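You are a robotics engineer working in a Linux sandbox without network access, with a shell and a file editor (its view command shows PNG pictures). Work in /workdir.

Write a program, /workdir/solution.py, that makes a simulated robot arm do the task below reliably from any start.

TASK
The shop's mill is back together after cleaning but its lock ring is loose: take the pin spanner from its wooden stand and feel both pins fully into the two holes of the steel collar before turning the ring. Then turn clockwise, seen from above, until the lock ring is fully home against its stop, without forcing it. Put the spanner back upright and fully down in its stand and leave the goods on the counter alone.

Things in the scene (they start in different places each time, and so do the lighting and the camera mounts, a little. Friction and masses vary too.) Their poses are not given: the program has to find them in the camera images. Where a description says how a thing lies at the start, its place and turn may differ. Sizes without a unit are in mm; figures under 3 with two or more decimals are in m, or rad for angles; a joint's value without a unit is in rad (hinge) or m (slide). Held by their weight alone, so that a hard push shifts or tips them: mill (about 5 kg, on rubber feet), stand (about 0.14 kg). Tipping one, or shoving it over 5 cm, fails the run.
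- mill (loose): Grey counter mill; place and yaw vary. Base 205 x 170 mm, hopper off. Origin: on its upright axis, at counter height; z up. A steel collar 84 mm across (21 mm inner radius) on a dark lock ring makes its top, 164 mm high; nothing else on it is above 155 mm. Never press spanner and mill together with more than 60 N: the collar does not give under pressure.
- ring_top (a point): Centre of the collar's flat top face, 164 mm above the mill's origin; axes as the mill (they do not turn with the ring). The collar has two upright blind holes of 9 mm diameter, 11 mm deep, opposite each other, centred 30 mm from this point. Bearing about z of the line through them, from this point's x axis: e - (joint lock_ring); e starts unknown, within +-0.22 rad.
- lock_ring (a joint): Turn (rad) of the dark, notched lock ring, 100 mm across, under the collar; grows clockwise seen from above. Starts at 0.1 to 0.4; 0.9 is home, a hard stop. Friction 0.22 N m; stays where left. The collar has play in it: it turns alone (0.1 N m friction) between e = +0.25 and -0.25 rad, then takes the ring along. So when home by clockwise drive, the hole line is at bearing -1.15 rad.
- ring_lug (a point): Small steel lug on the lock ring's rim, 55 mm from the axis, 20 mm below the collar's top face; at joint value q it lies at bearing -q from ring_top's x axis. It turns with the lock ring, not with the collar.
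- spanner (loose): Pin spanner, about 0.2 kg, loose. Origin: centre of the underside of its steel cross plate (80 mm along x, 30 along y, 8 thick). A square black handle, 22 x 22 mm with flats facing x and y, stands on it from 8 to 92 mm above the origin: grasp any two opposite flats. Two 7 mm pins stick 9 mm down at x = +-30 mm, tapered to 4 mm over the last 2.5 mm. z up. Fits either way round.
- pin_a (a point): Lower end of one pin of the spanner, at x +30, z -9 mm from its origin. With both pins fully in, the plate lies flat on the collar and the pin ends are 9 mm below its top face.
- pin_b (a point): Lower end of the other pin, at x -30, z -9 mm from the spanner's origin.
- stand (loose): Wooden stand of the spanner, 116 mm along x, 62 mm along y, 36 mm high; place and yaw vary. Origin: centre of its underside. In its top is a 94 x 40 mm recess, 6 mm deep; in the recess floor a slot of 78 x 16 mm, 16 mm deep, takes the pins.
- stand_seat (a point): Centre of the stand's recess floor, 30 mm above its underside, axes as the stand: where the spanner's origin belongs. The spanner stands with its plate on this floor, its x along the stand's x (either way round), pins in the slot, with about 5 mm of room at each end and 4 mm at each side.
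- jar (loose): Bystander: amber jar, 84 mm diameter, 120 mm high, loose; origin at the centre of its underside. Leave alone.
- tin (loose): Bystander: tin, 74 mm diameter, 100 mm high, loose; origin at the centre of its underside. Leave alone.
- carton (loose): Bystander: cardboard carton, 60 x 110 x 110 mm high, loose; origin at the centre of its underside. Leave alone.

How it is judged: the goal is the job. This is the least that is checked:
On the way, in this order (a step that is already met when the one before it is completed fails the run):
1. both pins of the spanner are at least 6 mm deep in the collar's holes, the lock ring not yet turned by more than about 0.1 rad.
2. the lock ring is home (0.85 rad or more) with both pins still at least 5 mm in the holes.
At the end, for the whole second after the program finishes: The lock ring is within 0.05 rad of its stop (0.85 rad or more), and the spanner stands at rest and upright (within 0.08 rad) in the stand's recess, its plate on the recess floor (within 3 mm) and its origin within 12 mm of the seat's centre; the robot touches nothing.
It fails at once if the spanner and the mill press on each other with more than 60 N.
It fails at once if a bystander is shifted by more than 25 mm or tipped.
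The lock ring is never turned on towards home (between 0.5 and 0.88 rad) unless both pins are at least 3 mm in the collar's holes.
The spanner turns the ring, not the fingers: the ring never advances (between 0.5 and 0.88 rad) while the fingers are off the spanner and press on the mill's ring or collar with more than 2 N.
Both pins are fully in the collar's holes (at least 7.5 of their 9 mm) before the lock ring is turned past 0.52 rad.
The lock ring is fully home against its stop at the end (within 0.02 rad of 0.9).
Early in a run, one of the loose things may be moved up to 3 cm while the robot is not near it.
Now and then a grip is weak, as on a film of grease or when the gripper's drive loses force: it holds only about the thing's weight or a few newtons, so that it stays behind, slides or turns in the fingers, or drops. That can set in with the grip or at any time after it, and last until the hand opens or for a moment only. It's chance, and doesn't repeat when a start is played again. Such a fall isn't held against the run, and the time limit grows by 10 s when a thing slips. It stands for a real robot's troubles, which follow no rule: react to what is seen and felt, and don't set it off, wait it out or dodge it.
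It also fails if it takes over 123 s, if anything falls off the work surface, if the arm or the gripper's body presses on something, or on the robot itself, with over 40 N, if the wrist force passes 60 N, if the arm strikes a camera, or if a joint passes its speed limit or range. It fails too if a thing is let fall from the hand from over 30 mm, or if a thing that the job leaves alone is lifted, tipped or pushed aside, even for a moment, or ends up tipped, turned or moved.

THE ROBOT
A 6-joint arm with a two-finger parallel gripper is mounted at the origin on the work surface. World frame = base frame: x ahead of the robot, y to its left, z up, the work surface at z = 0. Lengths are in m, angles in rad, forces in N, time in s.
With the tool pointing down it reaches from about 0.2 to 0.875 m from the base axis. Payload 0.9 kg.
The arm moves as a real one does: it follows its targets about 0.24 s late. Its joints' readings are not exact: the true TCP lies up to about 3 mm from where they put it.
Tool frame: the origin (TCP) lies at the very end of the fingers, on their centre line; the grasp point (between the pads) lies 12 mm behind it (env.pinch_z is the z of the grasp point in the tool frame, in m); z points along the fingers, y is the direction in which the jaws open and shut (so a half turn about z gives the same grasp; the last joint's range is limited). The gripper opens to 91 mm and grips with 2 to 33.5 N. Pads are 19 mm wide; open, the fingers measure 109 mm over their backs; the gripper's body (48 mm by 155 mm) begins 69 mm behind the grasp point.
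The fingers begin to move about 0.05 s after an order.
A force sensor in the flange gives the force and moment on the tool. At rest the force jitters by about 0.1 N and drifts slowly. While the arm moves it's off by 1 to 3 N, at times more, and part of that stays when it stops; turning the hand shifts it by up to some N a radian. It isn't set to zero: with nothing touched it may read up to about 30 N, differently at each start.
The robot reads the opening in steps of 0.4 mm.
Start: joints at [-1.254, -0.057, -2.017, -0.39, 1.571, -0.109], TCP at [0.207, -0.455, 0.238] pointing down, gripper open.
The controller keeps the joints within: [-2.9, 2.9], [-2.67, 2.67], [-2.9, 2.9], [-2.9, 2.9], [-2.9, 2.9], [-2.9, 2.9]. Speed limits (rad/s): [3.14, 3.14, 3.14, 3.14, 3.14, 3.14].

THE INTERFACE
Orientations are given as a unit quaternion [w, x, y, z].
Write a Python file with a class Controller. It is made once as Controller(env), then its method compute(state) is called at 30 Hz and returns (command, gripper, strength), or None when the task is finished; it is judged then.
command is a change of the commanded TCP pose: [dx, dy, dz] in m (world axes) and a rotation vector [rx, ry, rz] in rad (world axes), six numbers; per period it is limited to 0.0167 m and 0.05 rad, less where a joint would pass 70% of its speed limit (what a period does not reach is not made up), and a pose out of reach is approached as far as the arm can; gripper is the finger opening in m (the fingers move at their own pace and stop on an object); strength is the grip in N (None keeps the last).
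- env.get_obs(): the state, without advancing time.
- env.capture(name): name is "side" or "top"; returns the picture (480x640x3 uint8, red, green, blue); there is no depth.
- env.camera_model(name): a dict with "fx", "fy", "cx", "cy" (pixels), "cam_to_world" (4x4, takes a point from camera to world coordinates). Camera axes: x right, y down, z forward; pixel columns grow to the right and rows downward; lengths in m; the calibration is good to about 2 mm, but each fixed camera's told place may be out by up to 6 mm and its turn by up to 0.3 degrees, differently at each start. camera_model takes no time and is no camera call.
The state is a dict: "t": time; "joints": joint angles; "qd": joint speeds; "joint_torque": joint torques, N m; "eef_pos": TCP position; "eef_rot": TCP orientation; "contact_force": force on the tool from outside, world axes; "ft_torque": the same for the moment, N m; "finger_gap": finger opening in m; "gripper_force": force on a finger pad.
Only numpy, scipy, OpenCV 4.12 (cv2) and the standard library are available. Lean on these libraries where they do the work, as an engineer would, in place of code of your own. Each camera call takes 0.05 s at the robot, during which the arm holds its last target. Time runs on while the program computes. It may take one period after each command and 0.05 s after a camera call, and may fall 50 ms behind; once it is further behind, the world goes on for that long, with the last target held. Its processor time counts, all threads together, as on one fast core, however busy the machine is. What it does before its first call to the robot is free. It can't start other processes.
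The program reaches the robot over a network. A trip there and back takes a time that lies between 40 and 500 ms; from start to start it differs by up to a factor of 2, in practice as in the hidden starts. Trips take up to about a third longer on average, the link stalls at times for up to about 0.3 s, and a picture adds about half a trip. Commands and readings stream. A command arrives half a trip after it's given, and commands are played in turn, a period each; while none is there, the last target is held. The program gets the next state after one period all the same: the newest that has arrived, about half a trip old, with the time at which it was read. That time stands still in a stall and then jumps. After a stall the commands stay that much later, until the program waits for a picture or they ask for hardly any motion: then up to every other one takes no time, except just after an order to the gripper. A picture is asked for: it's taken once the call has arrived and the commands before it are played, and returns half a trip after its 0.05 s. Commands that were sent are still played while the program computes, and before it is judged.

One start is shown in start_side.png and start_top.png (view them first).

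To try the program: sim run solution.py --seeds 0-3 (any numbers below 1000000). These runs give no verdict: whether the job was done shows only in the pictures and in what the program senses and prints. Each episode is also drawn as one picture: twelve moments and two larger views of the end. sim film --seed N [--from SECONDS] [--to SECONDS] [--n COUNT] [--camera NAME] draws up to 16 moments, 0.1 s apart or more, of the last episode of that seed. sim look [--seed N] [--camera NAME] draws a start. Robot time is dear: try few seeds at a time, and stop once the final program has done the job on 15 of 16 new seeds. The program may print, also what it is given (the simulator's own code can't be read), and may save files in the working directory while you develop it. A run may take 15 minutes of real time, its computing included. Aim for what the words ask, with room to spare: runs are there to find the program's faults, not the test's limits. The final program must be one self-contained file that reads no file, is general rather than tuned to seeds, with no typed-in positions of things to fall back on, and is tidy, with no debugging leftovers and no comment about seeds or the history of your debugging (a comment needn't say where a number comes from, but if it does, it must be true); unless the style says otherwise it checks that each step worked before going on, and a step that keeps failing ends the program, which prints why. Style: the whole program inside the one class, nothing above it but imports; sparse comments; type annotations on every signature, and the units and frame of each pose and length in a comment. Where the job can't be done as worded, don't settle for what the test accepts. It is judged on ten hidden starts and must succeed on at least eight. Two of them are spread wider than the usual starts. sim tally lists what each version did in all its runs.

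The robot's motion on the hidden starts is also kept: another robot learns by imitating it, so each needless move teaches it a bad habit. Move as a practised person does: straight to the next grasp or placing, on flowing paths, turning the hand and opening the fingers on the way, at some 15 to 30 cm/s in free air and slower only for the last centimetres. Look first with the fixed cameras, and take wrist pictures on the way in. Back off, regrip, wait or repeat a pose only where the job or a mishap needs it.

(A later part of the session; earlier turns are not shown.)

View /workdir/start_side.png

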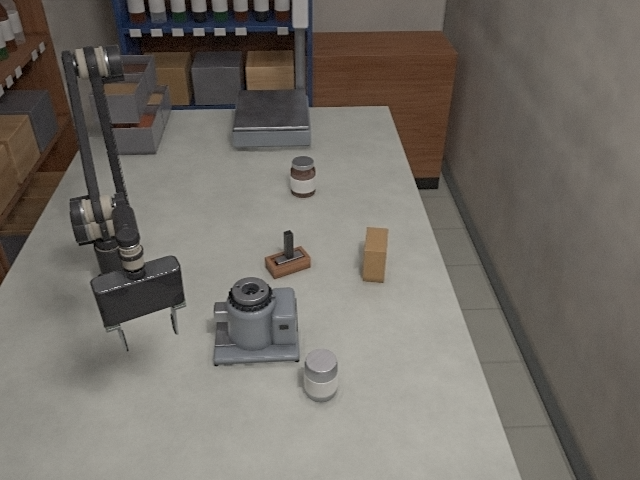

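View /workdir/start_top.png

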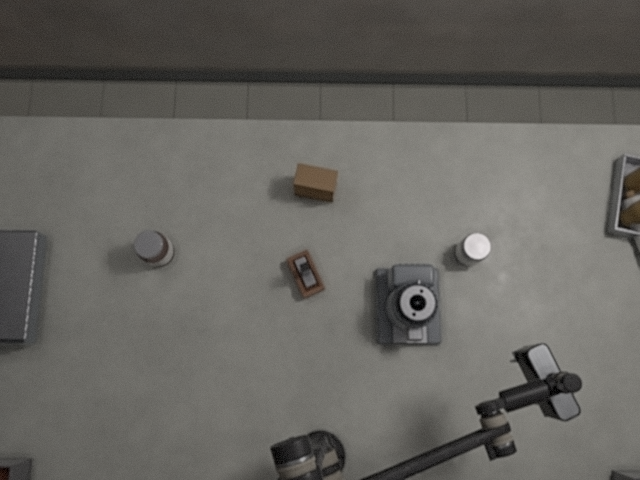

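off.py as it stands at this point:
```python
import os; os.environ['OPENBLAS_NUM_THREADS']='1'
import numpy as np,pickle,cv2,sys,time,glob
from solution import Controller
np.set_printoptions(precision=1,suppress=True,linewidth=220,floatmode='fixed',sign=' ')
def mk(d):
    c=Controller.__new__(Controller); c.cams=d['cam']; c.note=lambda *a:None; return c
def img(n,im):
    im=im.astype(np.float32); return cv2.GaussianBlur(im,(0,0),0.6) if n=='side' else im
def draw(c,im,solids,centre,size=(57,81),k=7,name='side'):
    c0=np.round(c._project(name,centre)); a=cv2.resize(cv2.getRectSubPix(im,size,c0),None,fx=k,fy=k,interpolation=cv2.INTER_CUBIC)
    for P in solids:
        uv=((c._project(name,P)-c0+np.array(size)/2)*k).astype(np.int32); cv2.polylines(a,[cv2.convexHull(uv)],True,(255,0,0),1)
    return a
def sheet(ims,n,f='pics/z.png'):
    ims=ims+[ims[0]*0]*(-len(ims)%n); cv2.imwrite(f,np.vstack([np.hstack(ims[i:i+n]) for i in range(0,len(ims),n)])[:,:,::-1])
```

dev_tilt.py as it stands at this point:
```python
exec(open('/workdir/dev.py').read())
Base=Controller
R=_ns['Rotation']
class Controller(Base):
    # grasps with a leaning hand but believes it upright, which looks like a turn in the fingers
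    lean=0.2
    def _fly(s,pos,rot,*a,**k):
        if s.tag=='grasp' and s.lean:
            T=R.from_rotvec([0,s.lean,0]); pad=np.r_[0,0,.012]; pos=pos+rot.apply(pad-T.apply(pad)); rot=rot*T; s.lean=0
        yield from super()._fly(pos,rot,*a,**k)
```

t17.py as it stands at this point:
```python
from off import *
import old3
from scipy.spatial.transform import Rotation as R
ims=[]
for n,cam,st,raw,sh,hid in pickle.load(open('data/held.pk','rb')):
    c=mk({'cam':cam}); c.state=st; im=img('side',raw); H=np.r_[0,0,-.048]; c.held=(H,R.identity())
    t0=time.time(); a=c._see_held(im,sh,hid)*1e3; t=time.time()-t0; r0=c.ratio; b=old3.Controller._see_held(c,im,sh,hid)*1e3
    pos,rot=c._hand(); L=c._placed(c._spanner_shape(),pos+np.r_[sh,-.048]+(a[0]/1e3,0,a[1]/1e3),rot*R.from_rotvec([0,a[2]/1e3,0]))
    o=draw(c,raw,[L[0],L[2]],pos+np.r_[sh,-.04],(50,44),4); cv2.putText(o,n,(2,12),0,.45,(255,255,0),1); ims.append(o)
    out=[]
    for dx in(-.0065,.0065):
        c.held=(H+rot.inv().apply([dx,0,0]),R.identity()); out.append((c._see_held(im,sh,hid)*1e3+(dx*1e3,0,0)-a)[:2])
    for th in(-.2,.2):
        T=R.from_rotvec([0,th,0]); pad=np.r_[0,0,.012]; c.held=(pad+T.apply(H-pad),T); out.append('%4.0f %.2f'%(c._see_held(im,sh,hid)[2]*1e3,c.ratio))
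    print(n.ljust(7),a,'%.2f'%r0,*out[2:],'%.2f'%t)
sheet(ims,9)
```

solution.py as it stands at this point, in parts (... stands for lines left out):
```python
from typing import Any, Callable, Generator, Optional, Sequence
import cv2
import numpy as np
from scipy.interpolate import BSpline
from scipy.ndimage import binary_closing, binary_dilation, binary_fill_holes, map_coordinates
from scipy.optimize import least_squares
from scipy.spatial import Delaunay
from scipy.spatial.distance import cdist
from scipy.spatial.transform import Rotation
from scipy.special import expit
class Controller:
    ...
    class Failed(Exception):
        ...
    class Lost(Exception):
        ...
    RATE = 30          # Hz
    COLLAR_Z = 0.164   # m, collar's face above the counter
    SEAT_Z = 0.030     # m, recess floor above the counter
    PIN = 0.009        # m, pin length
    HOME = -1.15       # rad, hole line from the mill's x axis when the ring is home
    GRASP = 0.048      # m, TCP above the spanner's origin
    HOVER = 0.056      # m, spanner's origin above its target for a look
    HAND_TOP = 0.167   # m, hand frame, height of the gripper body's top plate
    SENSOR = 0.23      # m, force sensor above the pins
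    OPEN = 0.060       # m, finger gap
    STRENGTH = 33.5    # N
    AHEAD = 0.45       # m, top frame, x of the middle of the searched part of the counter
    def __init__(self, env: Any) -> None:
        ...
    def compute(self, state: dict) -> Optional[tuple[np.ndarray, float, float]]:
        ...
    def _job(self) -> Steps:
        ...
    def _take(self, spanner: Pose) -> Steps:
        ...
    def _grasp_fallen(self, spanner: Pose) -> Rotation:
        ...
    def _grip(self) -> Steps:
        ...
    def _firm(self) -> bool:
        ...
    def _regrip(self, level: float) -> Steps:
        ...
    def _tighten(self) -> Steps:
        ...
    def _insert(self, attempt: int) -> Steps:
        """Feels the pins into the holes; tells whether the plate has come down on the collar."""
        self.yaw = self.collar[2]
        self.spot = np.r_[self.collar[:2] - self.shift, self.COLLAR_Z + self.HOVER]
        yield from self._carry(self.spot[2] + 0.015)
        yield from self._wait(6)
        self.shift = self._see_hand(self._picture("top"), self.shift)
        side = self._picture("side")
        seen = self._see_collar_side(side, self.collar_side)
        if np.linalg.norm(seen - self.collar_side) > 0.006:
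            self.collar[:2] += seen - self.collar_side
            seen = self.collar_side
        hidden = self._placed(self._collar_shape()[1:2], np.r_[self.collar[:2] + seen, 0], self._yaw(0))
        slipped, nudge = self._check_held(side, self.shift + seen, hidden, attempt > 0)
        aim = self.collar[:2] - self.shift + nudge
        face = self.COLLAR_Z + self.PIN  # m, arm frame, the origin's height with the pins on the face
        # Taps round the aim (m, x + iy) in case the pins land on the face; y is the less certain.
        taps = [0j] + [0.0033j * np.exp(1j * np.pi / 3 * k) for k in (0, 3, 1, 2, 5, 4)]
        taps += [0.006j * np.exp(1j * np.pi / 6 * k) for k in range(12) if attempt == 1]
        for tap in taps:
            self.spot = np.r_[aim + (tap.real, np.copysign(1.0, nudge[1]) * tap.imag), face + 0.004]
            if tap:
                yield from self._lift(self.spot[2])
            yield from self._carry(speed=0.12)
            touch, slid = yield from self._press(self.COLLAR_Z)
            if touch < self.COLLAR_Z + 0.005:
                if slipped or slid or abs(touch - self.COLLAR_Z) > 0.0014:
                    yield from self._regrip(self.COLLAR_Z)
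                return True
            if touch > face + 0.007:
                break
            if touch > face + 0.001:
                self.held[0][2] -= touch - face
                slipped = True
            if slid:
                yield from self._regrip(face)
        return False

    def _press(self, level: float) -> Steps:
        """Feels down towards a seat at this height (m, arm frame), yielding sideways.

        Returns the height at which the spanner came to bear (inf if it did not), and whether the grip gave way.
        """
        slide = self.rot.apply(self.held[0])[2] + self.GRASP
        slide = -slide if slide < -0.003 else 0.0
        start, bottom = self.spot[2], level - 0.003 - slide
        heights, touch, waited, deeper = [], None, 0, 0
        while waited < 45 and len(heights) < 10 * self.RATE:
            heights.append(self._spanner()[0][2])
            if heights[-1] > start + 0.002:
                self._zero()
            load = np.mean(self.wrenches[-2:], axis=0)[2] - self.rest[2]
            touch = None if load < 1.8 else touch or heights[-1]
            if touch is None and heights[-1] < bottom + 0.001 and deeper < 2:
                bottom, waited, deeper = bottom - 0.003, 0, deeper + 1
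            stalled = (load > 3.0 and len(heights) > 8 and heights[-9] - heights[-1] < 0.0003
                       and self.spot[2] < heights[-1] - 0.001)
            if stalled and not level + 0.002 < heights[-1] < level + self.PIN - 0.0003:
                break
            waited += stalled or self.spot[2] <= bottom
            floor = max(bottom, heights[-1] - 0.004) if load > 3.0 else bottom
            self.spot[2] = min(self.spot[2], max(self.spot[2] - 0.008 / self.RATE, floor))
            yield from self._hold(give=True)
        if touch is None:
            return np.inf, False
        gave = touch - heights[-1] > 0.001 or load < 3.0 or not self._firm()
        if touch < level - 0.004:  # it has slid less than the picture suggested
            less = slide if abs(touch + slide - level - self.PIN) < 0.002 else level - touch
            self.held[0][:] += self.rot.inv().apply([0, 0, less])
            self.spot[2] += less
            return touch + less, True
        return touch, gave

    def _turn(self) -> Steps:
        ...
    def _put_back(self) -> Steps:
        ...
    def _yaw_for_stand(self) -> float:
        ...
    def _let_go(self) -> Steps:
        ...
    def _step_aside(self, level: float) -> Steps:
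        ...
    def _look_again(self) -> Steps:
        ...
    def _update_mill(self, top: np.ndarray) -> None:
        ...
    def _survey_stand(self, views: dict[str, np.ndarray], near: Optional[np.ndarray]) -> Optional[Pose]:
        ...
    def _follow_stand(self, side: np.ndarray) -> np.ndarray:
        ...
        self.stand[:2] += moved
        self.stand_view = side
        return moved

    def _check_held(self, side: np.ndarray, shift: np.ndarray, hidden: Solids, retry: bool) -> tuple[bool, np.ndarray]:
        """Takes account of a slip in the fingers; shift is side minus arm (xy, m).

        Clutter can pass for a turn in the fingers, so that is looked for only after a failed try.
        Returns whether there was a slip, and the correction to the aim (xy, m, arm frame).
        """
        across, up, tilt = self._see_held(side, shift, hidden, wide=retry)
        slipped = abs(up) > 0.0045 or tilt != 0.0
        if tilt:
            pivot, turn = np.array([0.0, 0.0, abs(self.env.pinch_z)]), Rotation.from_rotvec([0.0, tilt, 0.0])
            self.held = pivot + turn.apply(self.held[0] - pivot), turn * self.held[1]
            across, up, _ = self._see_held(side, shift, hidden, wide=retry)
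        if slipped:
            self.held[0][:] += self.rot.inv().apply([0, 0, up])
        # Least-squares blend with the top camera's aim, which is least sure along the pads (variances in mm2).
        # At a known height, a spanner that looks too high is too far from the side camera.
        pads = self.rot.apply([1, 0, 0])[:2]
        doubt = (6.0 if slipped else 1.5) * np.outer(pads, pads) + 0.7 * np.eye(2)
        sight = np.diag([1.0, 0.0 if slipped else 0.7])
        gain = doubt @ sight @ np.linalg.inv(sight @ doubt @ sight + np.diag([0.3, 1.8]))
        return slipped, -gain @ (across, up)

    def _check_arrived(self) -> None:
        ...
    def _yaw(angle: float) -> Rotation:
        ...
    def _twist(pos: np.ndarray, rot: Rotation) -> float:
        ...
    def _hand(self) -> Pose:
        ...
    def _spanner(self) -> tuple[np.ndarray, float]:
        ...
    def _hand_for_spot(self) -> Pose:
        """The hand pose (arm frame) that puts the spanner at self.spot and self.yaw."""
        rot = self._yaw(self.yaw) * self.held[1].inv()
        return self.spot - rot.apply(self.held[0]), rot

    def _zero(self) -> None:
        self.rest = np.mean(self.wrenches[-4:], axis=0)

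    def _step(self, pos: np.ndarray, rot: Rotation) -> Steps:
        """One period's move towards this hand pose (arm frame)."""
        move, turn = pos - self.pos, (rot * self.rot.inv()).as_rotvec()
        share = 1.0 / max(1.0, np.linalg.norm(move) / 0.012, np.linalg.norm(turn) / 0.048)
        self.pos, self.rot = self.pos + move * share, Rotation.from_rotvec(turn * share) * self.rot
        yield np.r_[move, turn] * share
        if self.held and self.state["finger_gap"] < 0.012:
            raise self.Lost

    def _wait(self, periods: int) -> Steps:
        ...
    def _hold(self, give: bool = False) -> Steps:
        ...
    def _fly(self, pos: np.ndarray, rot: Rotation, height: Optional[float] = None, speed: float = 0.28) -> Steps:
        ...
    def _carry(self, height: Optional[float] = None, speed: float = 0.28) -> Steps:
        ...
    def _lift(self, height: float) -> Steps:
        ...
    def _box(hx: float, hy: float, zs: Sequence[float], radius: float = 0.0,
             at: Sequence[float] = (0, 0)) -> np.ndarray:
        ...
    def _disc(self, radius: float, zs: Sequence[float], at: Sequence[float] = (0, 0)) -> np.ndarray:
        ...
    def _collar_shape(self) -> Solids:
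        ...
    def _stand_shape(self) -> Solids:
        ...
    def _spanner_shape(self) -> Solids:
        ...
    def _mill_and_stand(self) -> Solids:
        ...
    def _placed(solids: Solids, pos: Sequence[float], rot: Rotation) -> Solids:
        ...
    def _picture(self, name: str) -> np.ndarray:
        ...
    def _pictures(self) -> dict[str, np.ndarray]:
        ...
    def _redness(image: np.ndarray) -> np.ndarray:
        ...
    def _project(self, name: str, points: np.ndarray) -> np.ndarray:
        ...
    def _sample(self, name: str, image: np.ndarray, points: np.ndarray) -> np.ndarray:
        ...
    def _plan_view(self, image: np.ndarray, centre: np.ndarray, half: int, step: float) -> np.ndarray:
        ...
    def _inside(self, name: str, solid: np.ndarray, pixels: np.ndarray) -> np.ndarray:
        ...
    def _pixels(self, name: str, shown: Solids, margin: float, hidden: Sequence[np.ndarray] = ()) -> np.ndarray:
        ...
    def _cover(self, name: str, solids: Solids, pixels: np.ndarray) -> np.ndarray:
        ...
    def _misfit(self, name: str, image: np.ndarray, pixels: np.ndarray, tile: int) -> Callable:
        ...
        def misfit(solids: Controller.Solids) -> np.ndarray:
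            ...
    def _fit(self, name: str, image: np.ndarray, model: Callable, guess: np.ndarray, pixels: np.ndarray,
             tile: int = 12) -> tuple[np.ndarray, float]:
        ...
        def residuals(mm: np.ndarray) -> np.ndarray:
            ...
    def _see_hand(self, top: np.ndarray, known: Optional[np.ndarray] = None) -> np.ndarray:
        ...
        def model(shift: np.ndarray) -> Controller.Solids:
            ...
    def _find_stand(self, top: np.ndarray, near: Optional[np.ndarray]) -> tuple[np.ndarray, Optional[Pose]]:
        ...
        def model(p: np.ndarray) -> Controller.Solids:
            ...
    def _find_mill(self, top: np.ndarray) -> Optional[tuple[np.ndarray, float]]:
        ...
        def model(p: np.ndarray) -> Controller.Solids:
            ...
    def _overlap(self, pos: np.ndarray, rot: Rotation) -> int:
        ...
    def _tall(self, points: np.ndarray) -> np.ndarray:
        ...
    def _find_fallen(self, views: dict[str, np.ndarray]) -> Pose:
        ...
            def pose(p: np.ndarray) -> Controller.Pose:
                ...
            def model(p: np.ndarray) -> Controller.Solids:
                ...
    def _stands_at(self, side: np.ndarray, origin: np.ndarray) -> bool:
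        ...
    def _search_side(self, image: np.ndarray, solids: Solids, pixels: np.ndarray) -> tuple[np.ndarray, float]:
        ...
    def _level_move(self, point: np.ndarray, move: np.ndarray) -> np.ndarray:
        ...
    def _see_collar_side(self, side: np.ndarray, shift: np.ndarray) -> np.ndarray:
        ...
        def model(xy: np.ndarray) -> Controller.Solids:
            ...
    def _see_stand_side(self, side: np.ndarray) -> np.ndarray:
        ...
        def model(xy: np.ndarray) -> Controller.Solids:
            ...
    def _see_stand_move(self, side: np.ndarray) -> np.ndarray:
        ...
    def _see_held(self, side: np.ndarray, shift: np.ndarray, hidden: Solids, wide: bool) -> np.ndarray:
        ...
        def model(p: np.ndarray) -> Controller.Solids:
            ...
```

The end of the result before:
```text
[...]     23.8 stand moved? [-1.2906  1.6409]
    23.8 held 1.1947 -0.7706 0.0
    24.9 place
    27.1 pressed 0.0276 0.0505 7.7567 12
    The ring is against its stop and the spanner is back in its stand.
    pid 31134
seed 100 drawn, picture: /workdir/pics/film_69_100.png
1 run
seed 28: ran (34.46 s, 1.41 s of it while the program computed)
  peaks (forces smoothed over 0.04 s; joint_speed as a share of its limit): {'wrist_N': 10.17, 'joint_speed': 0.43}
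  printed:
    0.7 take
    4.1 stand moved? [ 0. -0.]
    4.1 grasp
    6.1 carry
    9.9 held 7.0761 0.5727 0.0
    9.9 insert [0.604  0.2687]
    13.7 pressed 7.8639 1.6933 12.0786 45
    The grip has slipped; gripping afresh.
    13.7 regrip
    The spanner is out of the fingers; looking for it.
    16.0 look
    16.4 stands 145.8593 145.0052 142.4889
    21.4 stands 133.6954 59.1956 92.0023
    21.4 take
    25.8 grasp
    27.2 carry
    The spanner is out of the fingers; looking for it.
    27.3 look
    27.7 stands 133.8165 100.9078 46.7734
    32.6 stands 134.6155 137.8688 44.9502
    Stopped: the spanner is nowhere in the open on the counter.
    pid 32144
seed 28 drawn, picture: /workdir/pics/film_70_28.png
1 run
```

```bash
cd /workdir && python3 - <<'E'
for f in('solution.py','noted.py'):
    s=open(f).read()
    def rep(a,b,n=1):
        global s
        assert s.count(a)==n,(f,a,s.count(a)); s=s.replace(a,b)
    rep('''        across, up, tilt = self._see_held(side, shift, hidden, wide=retry)
''','''        across, up, tilt = self._see_held(side, shift, hidden, wide=retry)
        if abs(across) > 0.0045 and not retry:
            across, up, tilt = self._see_held(side, shift, hidden, wide=True)
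''')
    rep("across, up, _ = self._see_held(side, shift, hidden, wide=retry)","across, up, _ = self._see_held(side, shift, hidden, wide=False)")
    rep("so that is looked for only after a failed try.","so that is looked for only when something is amiss.")
    rep('''            if touch > face + 0.007:
                break
''','''            pivoting = slid and self._firm() and self._load() > 8.0  # on one pin: it would topple if let go
            if pivoting or touch > face + 0.007:
                break
''')
    rep("load = np.mean(self.wrenches[-2:], axis=0)[2] - self.rest[2]","load = self._load()")
    rep('''    def _step(self''','''    def _load(self) -> float:
        """Upward force (N) on the tool."""
        return np.mean(self.wrenches[-2:], axis=0)[2] - self.rest[2]

    def _step(self''')
    open(f,'w').write(s)
E
python3 - <<'E'
import sys; sys.path.insert(0,'/workdir')
import os; os.chdir('/workdir')
from off import *
from scipy.spatial.transform import Rotation as R
D=[]
for n,cam,st,raw,sh,hid in pickle.load(open('data/held.pk','rb')):
    c=mk({'cam':cam}); c.state=st; c.rot=c._hand()[1]; im=img('side',raw); H=np.r_[0,0,-.048]; pad=np.r_[0,0,.012]
    c.env=type('E',(),{'pinch_z':-.012}); o=[]
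    for th in(0,-.2,.2):
        T=R.from_rotvec([0,th,0]); c.held=(pad+T.apply(H-pad),T); c._check_held(im,sh,hid,False); o.append(c.held[1].magnitude())
    D.append(o)
D=np.array(D); print('false',(D[:,0]>0).sum(),'fixed',(D[:,1:]<.08).mean())
E
sim run dev_tilt.py --seeds 28
```

```text
false 0 fixed 0.5
seed 28: ran (29.33 s, 1.38 s of it while the program computed)
  peaks (forces smoothed over 0.04 s; joint_speed as a share of its limit): {'wrist_N': 9.29, 'joint_speed': 0.48}
  printed:
    0.7 take
    4.5 stand moved? [ 0. -0.]
    4.5 grasp
    7.5 carry
    11.2 held 6.8009 0.5276 -0.2091
    11.2 held 1.9776 -2.0201 0.0
    11.2 insert [0.6077 0.2679]
    14.5 pressed -1.1601 0.1642 5.1084 14
    The grip has slipped; gripping afresh.
    14.5 regrip
    16.1 turn -1.5685
    19.4 stop -0.0543
    19.6 back
    23.6 stand moved? [-0.5292  0.8069]
    23.6 stand moved? [0.0157 0.0774]
    23.6 held -2.9473 3.3824 0.0
    24.4 place
    26.8 pressed -0.5069 0.1039 9.3891 13
    The ring is against its stop and the spanner is back in its stand.
    pid 825
seed 28 drawn, picture: /workdir/pics/film_71_28.png
1 run
```

```bash
cd /workdir && awk 'length>120{print FNR": "length}' solution.py; grep -c note solution.py; sim run solution.py --seeds 104-107 | grep -v drawn; sim run solution.py --seeds 108-111
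```

```text
1
seed 104: ran (30.93 s, 1.44 s of it while the program computed)
  peaks (forces smoothed over 0.04 s; joint_speed as a share of its limit): {'wrist_N': 9.55, 'joint_speed': 0.5}
  printed:
    The grip has slipped; gripping afresh.
    The ring is against its stop and the spanner is back in its stand.
seed 105: ran (29.9 s, 1.88 s of it while the program computed)
  peaks (forces smoothed over 0.04 s; joint_speed as a share of its limit): {'wrist_N': 21.04, 'joint_speed': 0.43}
  printed:
    The grip has slipped; gripping afresh.
    The ring is against its stop and the spanner is back in its stand.
seed 106: ran (27.99 s, 1.44 s of it while the program computed)
  peaks (forces smoothed over 0.04 s; joint_speed as a share of its limit): {'wrist_N': 11.05, 'joint_speed': 0.26}
  printed:
    The ring is against its stop and the spanner is back in its stand.
seed 107: ran (27.71 s, 1.58 s of it while the program computed)
  peaks (forces smoothed over 0.04 s; joint_speed as a share of its limit): {'wrist_N': 9.26, 'joint_speed': 0.48}
  printed:
    The ring is against its stop and the spanner is back in its stand.
4 run
seed 108: ran (29.37 s, 1.91 s of it while the program computed)
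  peaks (forces smoothed over 0.04 s; joint_speed as a share of its limit): {'wrist_N': 10.11, 'joint_speed': 0.46}
  printed:
    The ring is against its stop and the spanner is back in its stand.
seed 109: ran (28.07 s, 2.18 s of it while the program computed)
  peaks (forces smoothed over 0.04 s; joint_speed as a share of its limit): {'wrist_N': 10.03, 'joint_speed': 0.24}
  printed:
    The ring is against its stop and the spanner is back in its stand.
seed 110: ran (26.04 s, 1.19 s of it while the program computed)
  peaks (forces smoothed over 0.04 s; joint_speed as a share of its limit): {'wrist_N': 7.48, 'joint_speed': 0.26}
  printed:
    The ring is against its stop and the spanner is back in its stand.
seed 111: ran (26.51 s, 1.71 s of it while the program computed)
  peaks (forces smoothed over 0.04 s; joint_speed as a share of its limit): {'wrist_N': 9.86, 'joint_speed': 0.44}
  printed:
    The ring is against its stop and the spanner is back in its stand.
seed 108 drawn, picture: /workdir/pics/film_79_108.png
seed 109 drawn, picture: /workdir/pics/film_79_109.png
seed 110 drawn, picture: /workdir/pics/film_79_110.png
seed 111 drawn, picture: /workdir/pics/film_79_111.png
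4 run
```

```bash
cd /workdir && grep -n note solution.py; md5sum solution.py; sim tally | tail -6; ls -t pics/film_* | head -12
```

```text
17:    Lengths are in m and angles in rad unless noted. The frames:
16536fcd3e4254deb6db7508d9c3cd7a  solution.py
version 13, dev_miss.py: 1 runs, on seeds 27; peak wrist force 12 N, highest fall 0 mm, largest shift of a thing to be left alone 0 mm
version 14, dev_tilt.py: 3 runs, on seeds 28; peak wrist force 10 N, highest fall 1 mm, largest shift of a thing to be left alone 0 mm
version 15, dev_miss.py: 1 runs, on seeds 27; peak wrist force 14 N, highest fall 0 mm, largest shift of a thing to be left alone 0 mm
version 16, solution.py: 4 runs, on seeds 100-103; peak wrist force 20 N, highest fall 0 mm, largest shift of a thing to be left alone 0 mm
version 17, dev.py: 3 runs, on seeds 100,102; peak wrist force 13 N, highest fall 0 mm, largest shift of a thing to be left alone 0 mm
version 18, solution.py as it stands: 8 runs, on seeds 104-111; peak wrist force 21 N, highest fall 0 mm, largest shift of a thing to be left alone 0 mm
pics/film_79_111.png
pics/film_79_110.png
pics/film_79_109.png
pics/film_79_108.png
pics/film_75_107.png
pics/film_75_106.png
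pics/film_75_105.png
pics/film_75_104.png
pics/film_71_28.png
pics/film_70_28.png
pics/film_69_100.png
pics/film_68_102.png
```

```bash
cd /workdir && sim run solution.py --seeds 112-115 | grep -v drawn; sim run solution.py --seeds 116-119 | grep -v drawn; sim tally | tail -1
python3 - <<'E'
import cv2,glob,os,numpy as np
S=[];T=[]
for s in range(104,120):
    im=cv2.imread(max(glob.glob(f'pics/film_*_{s}.png'),key=os.path.getmtime))
    a=cv2.resize(im[810:1080,750:1000],None,fx=1.8,fy=1.8,interpolation=cv2.INTER_CUBIC); cv2.putText(a,str(s),(4,20),0,.7,(0,255,255),2); S.append(a)
    b=cv2.resize(im[810:1030,120:480],None,fx=1.35,fy=1.35,interpolation=cv2.INTER_CUBIC); cv2.putText(b,str(s),(4,20),0,.7,(0,255,255),2); T.append(b)
for n,L in(('end_side',S),('end_top',T)): cv2.imwrite(f'pics/{n}.png',np.vstack([np.hstack(L[i:i+4]) for i in range(0,16,4)]))
E
```

View /workdir/pics/end_side.png

View /workdir/pics/end_top.png

```text
seed 112: ran (23.88 s, 1.14 s of it while the program computed)
  peaks (forces smoothed over 0.04 s; joint_speed as a share of its limit): {'wrist_N': 12.33, 'joint_speed': 0.49}
  printed:
    The ring is against its stop and the spanner is back in its stand.
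seed 113: ran (24.83 s, 1.2 s of it while the program computed)
  peaks (forces smoothed over 0.04 s; joint_speed as a share of its limit): {'wrist_N': 11.49, 'joint_speed': 0.35}
  printed:
    The ring is against its stop and the spanner is back in its stand.
seed 114: ran (27.44 s, 0.92 s of it while the program computed)
  peaks (forces smoothed over 0.04 s; joint_speed as a share of its limit): {'wrist_N': 8.46, 'joint_speed': 0.22}
  printed:
    The ring is against its stop and the spanner is back in its stand.
seed 115: ran (27.44 s, 1.05 s of it while the program computed)
  peaks (forces smoothed over 0.04 s; joint_speed as a share of its limit): {'wrist_N': 12.19, 'joint_speed': 0.24}
  printed:
    The ring is against its stop and the spanner is back in its stand.
4 run
seed 116: ran (26.53 s, 1.92 s of it while the program computed)
  peaks (forces smoothed over 0.04 s; joint_speed as a share of its limit): {'wrist_N': 8.67, 'joint_speed': 0.35}
  printed:
    The ring is against its stop and the spanner is back in its stand.
seed 117: ran (27.16 s, 1.73 s of it while the program computed)
  peaks (forces smoothed over 0.04 s; joint_speed as a share of its limit): {'wrist_N': 12.03, 'joint_speed': 0.37}
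  printed:
    The ring is against its stop and the spanner is back in its stand.
seed 118: ran (28.93 s, 1.32 s of it while the program computed)
  peaks (forces smoothed over 0.04 s; joint_speed as a share of its limit): {'wrist_N': 10.19, 'joint_speed': 0.25}
  printed:
    The ring is against its stop and the spanner is back in its stand.
seed 119: ran (26.99 s, 1.46 s of it while the program computed)
  peaks (forces smoothed over 0.04 s; joint_speed as a share of its limit): {'wrist_N': 8.62, 'joint_speed': 0.34}
  printed:
    The ring is against its stop and the spanner is back in its stand.
4 run
version 18, solution.py as it stands: 16 runs, on seeds 104-119; peak wrist force 21 N, highest fall 0 mm, largest shift of a thing to be left alone 0 mm
```

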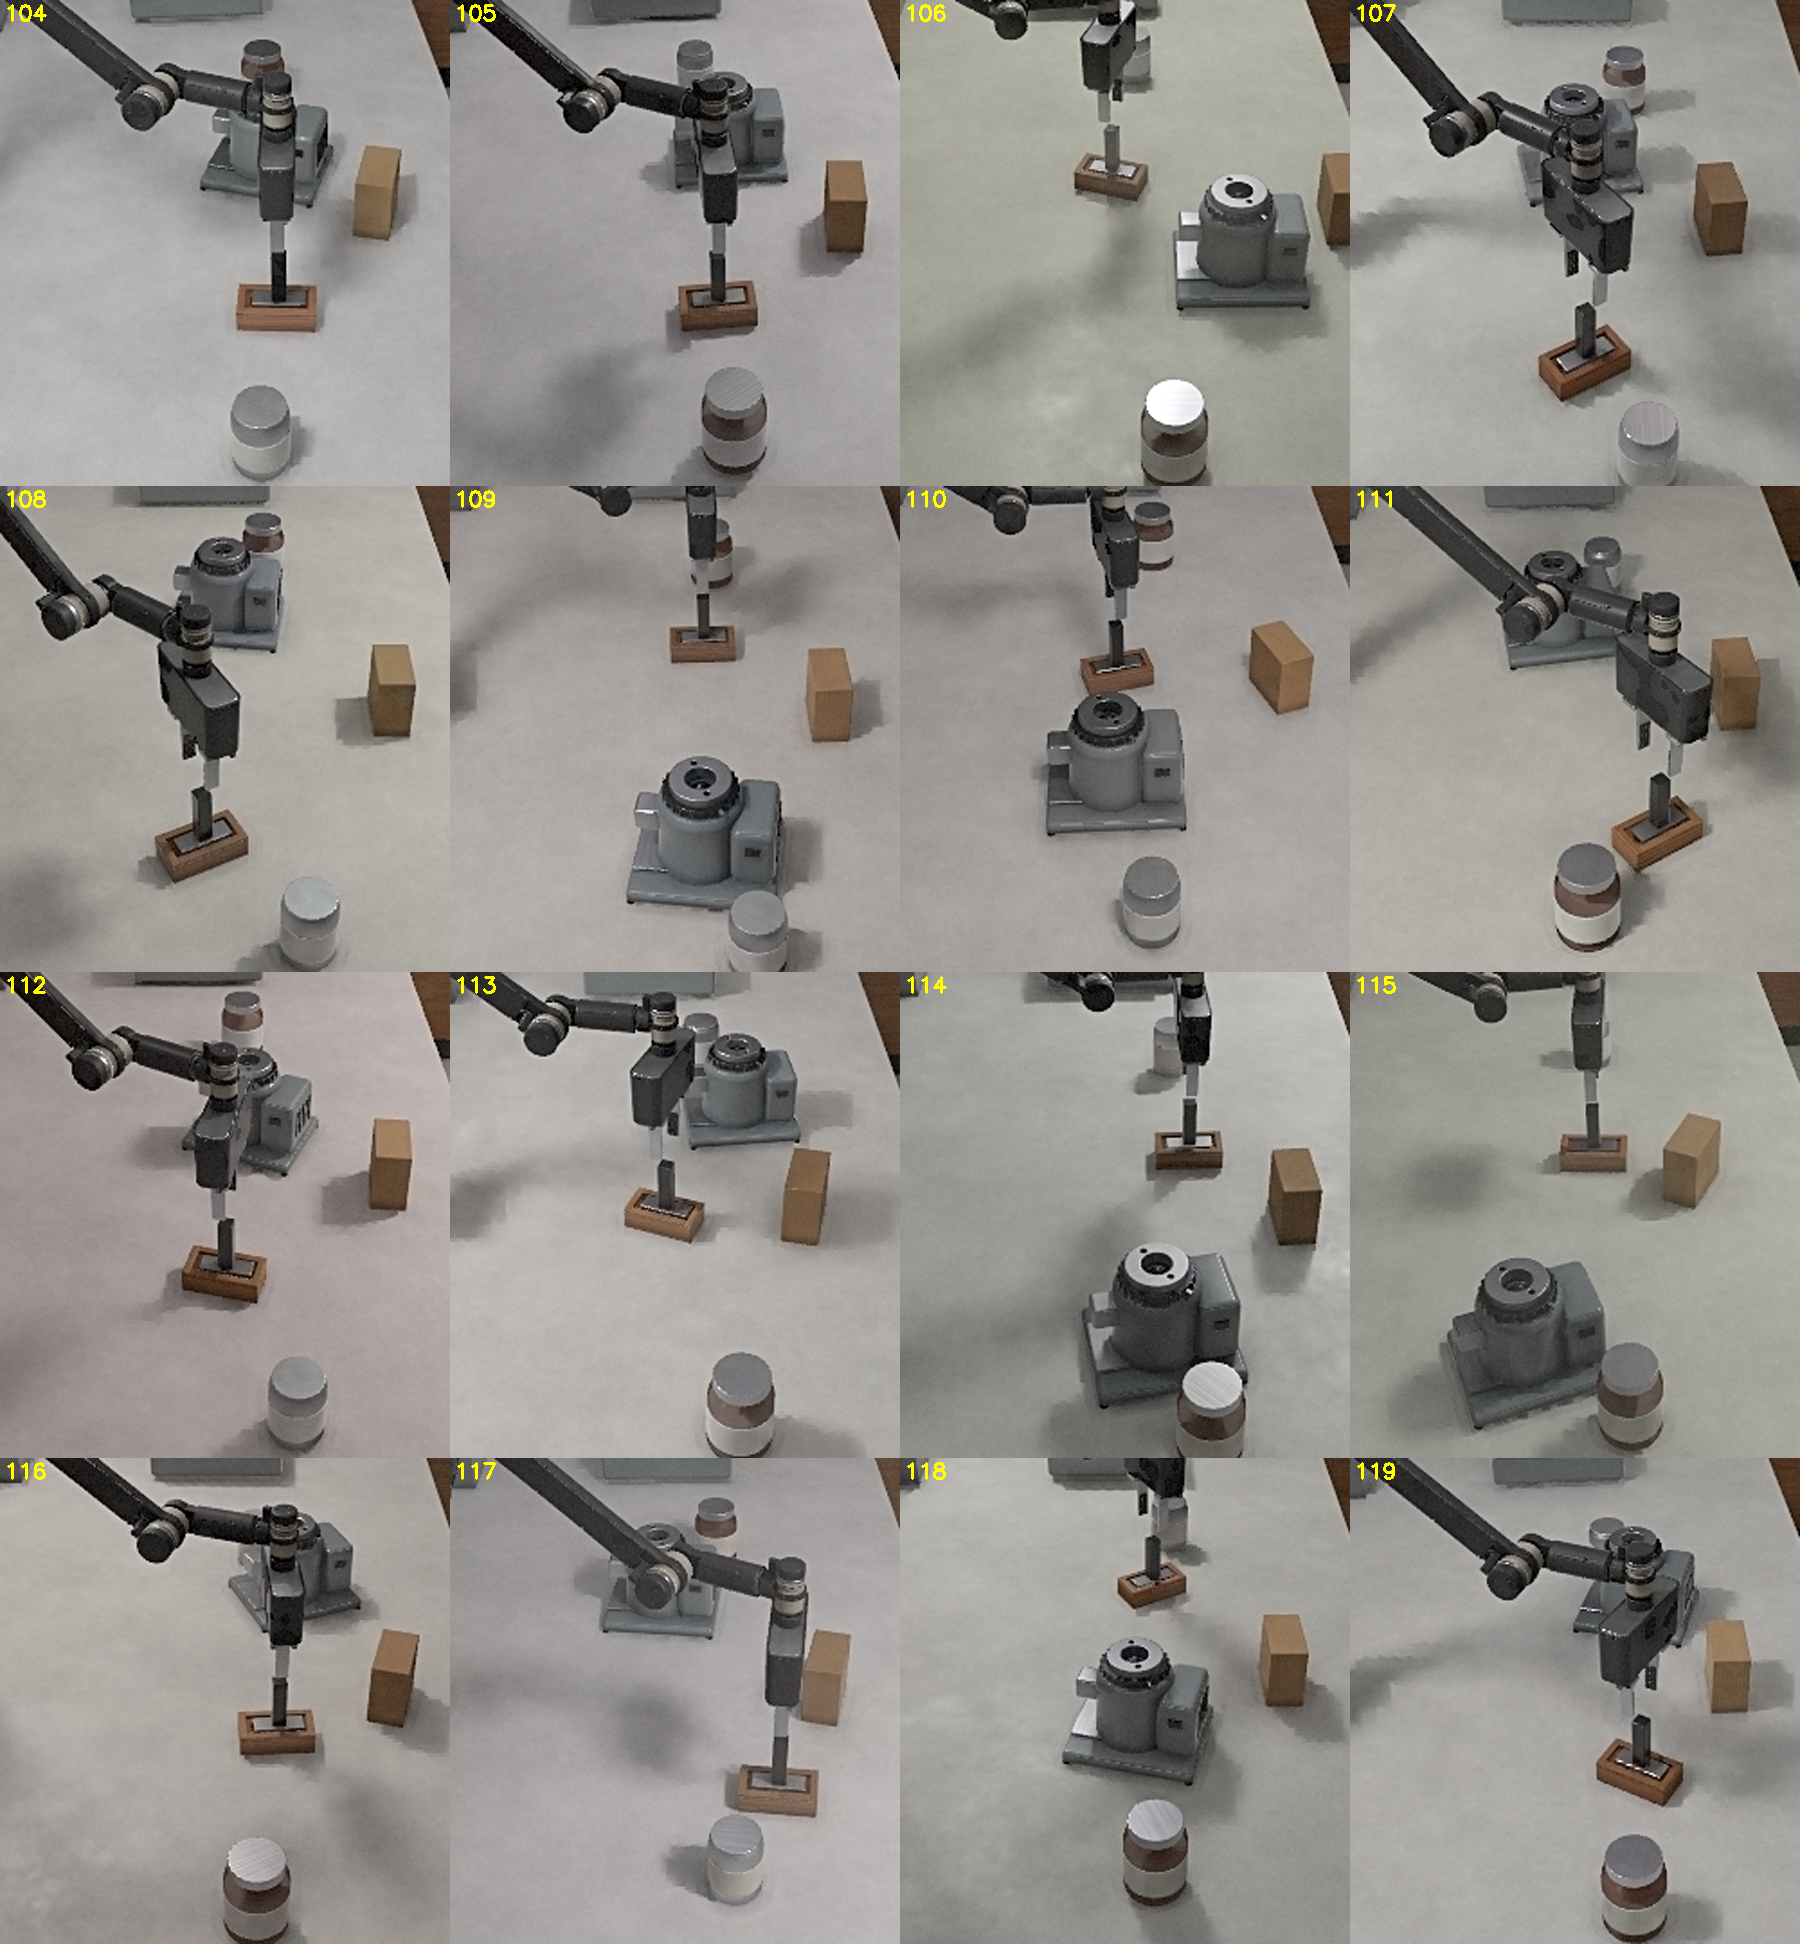

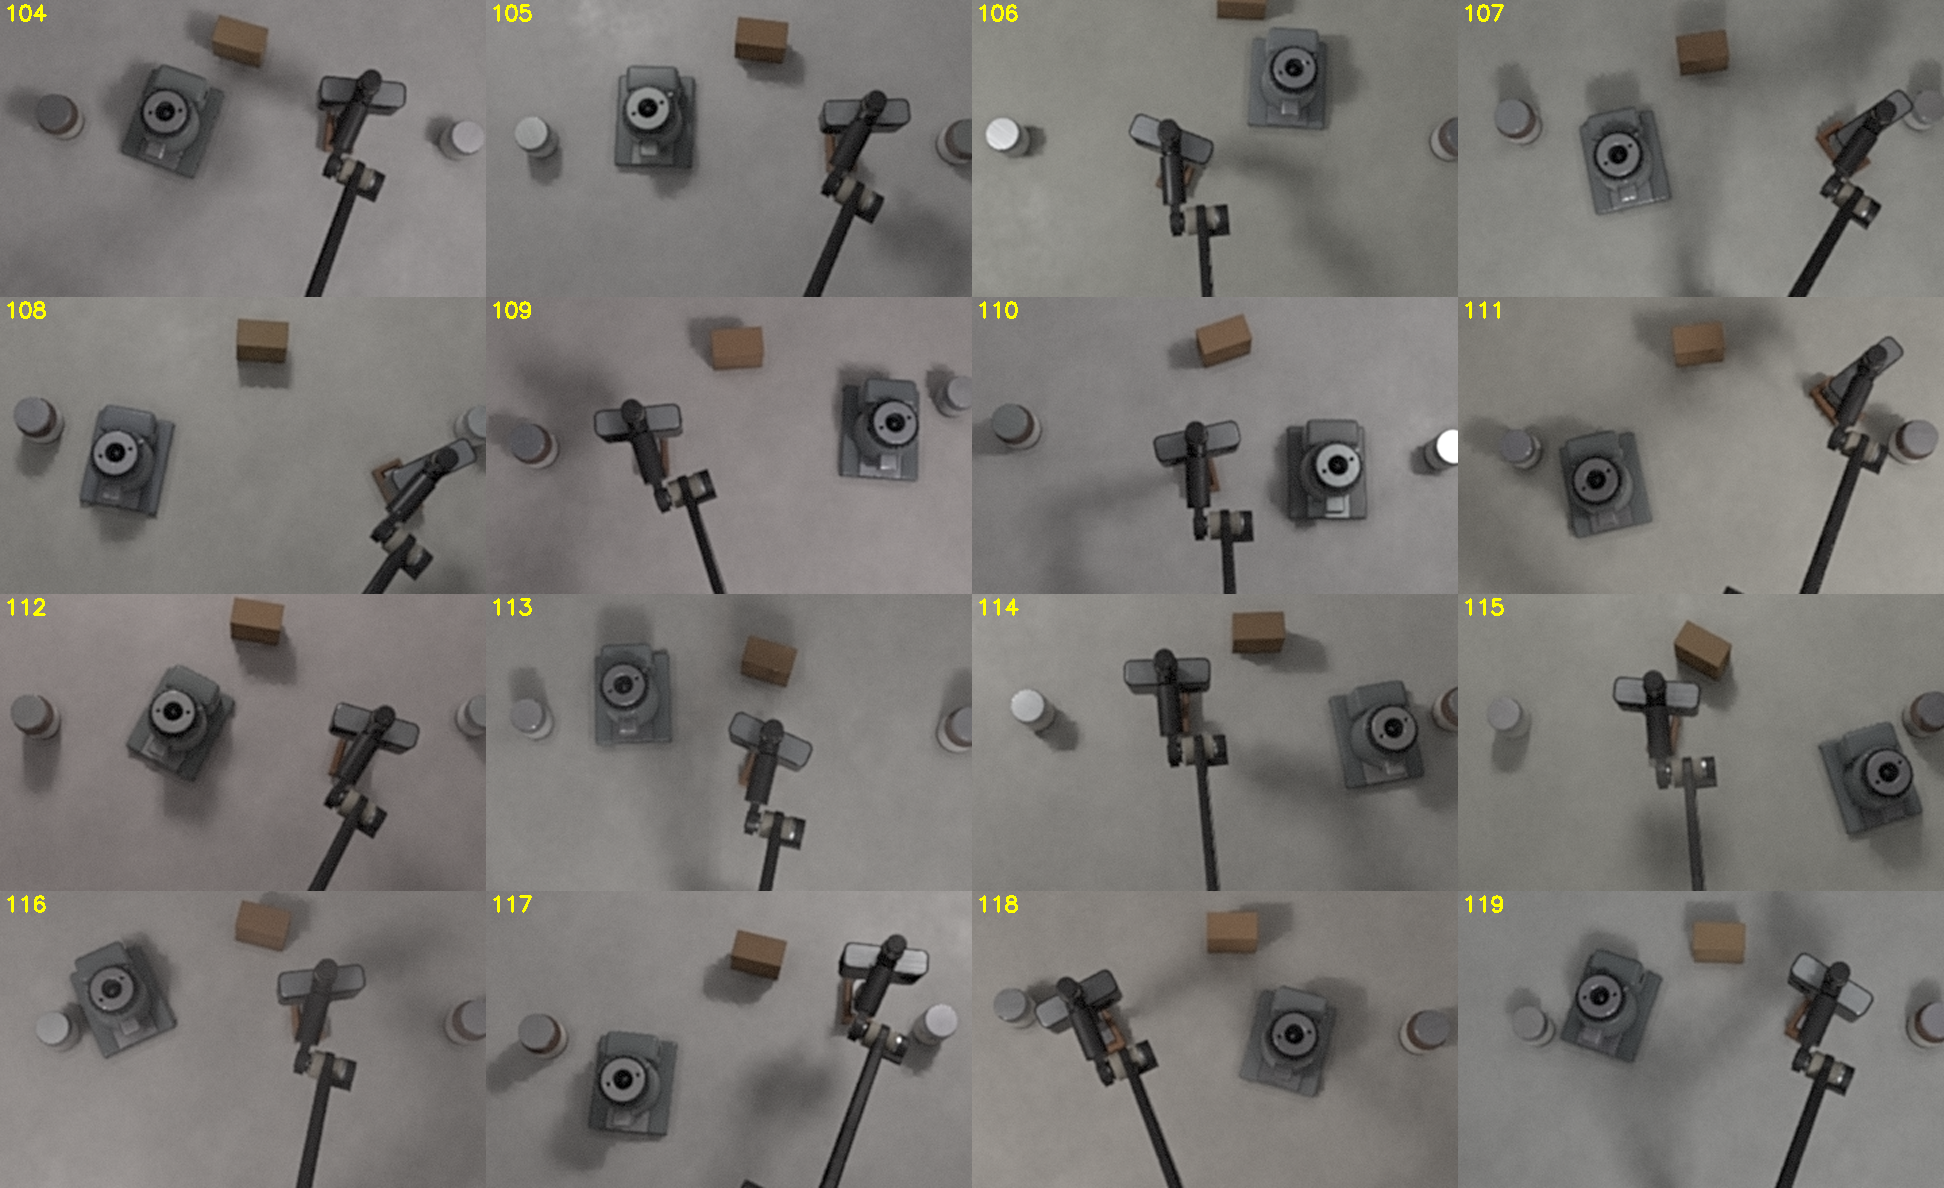

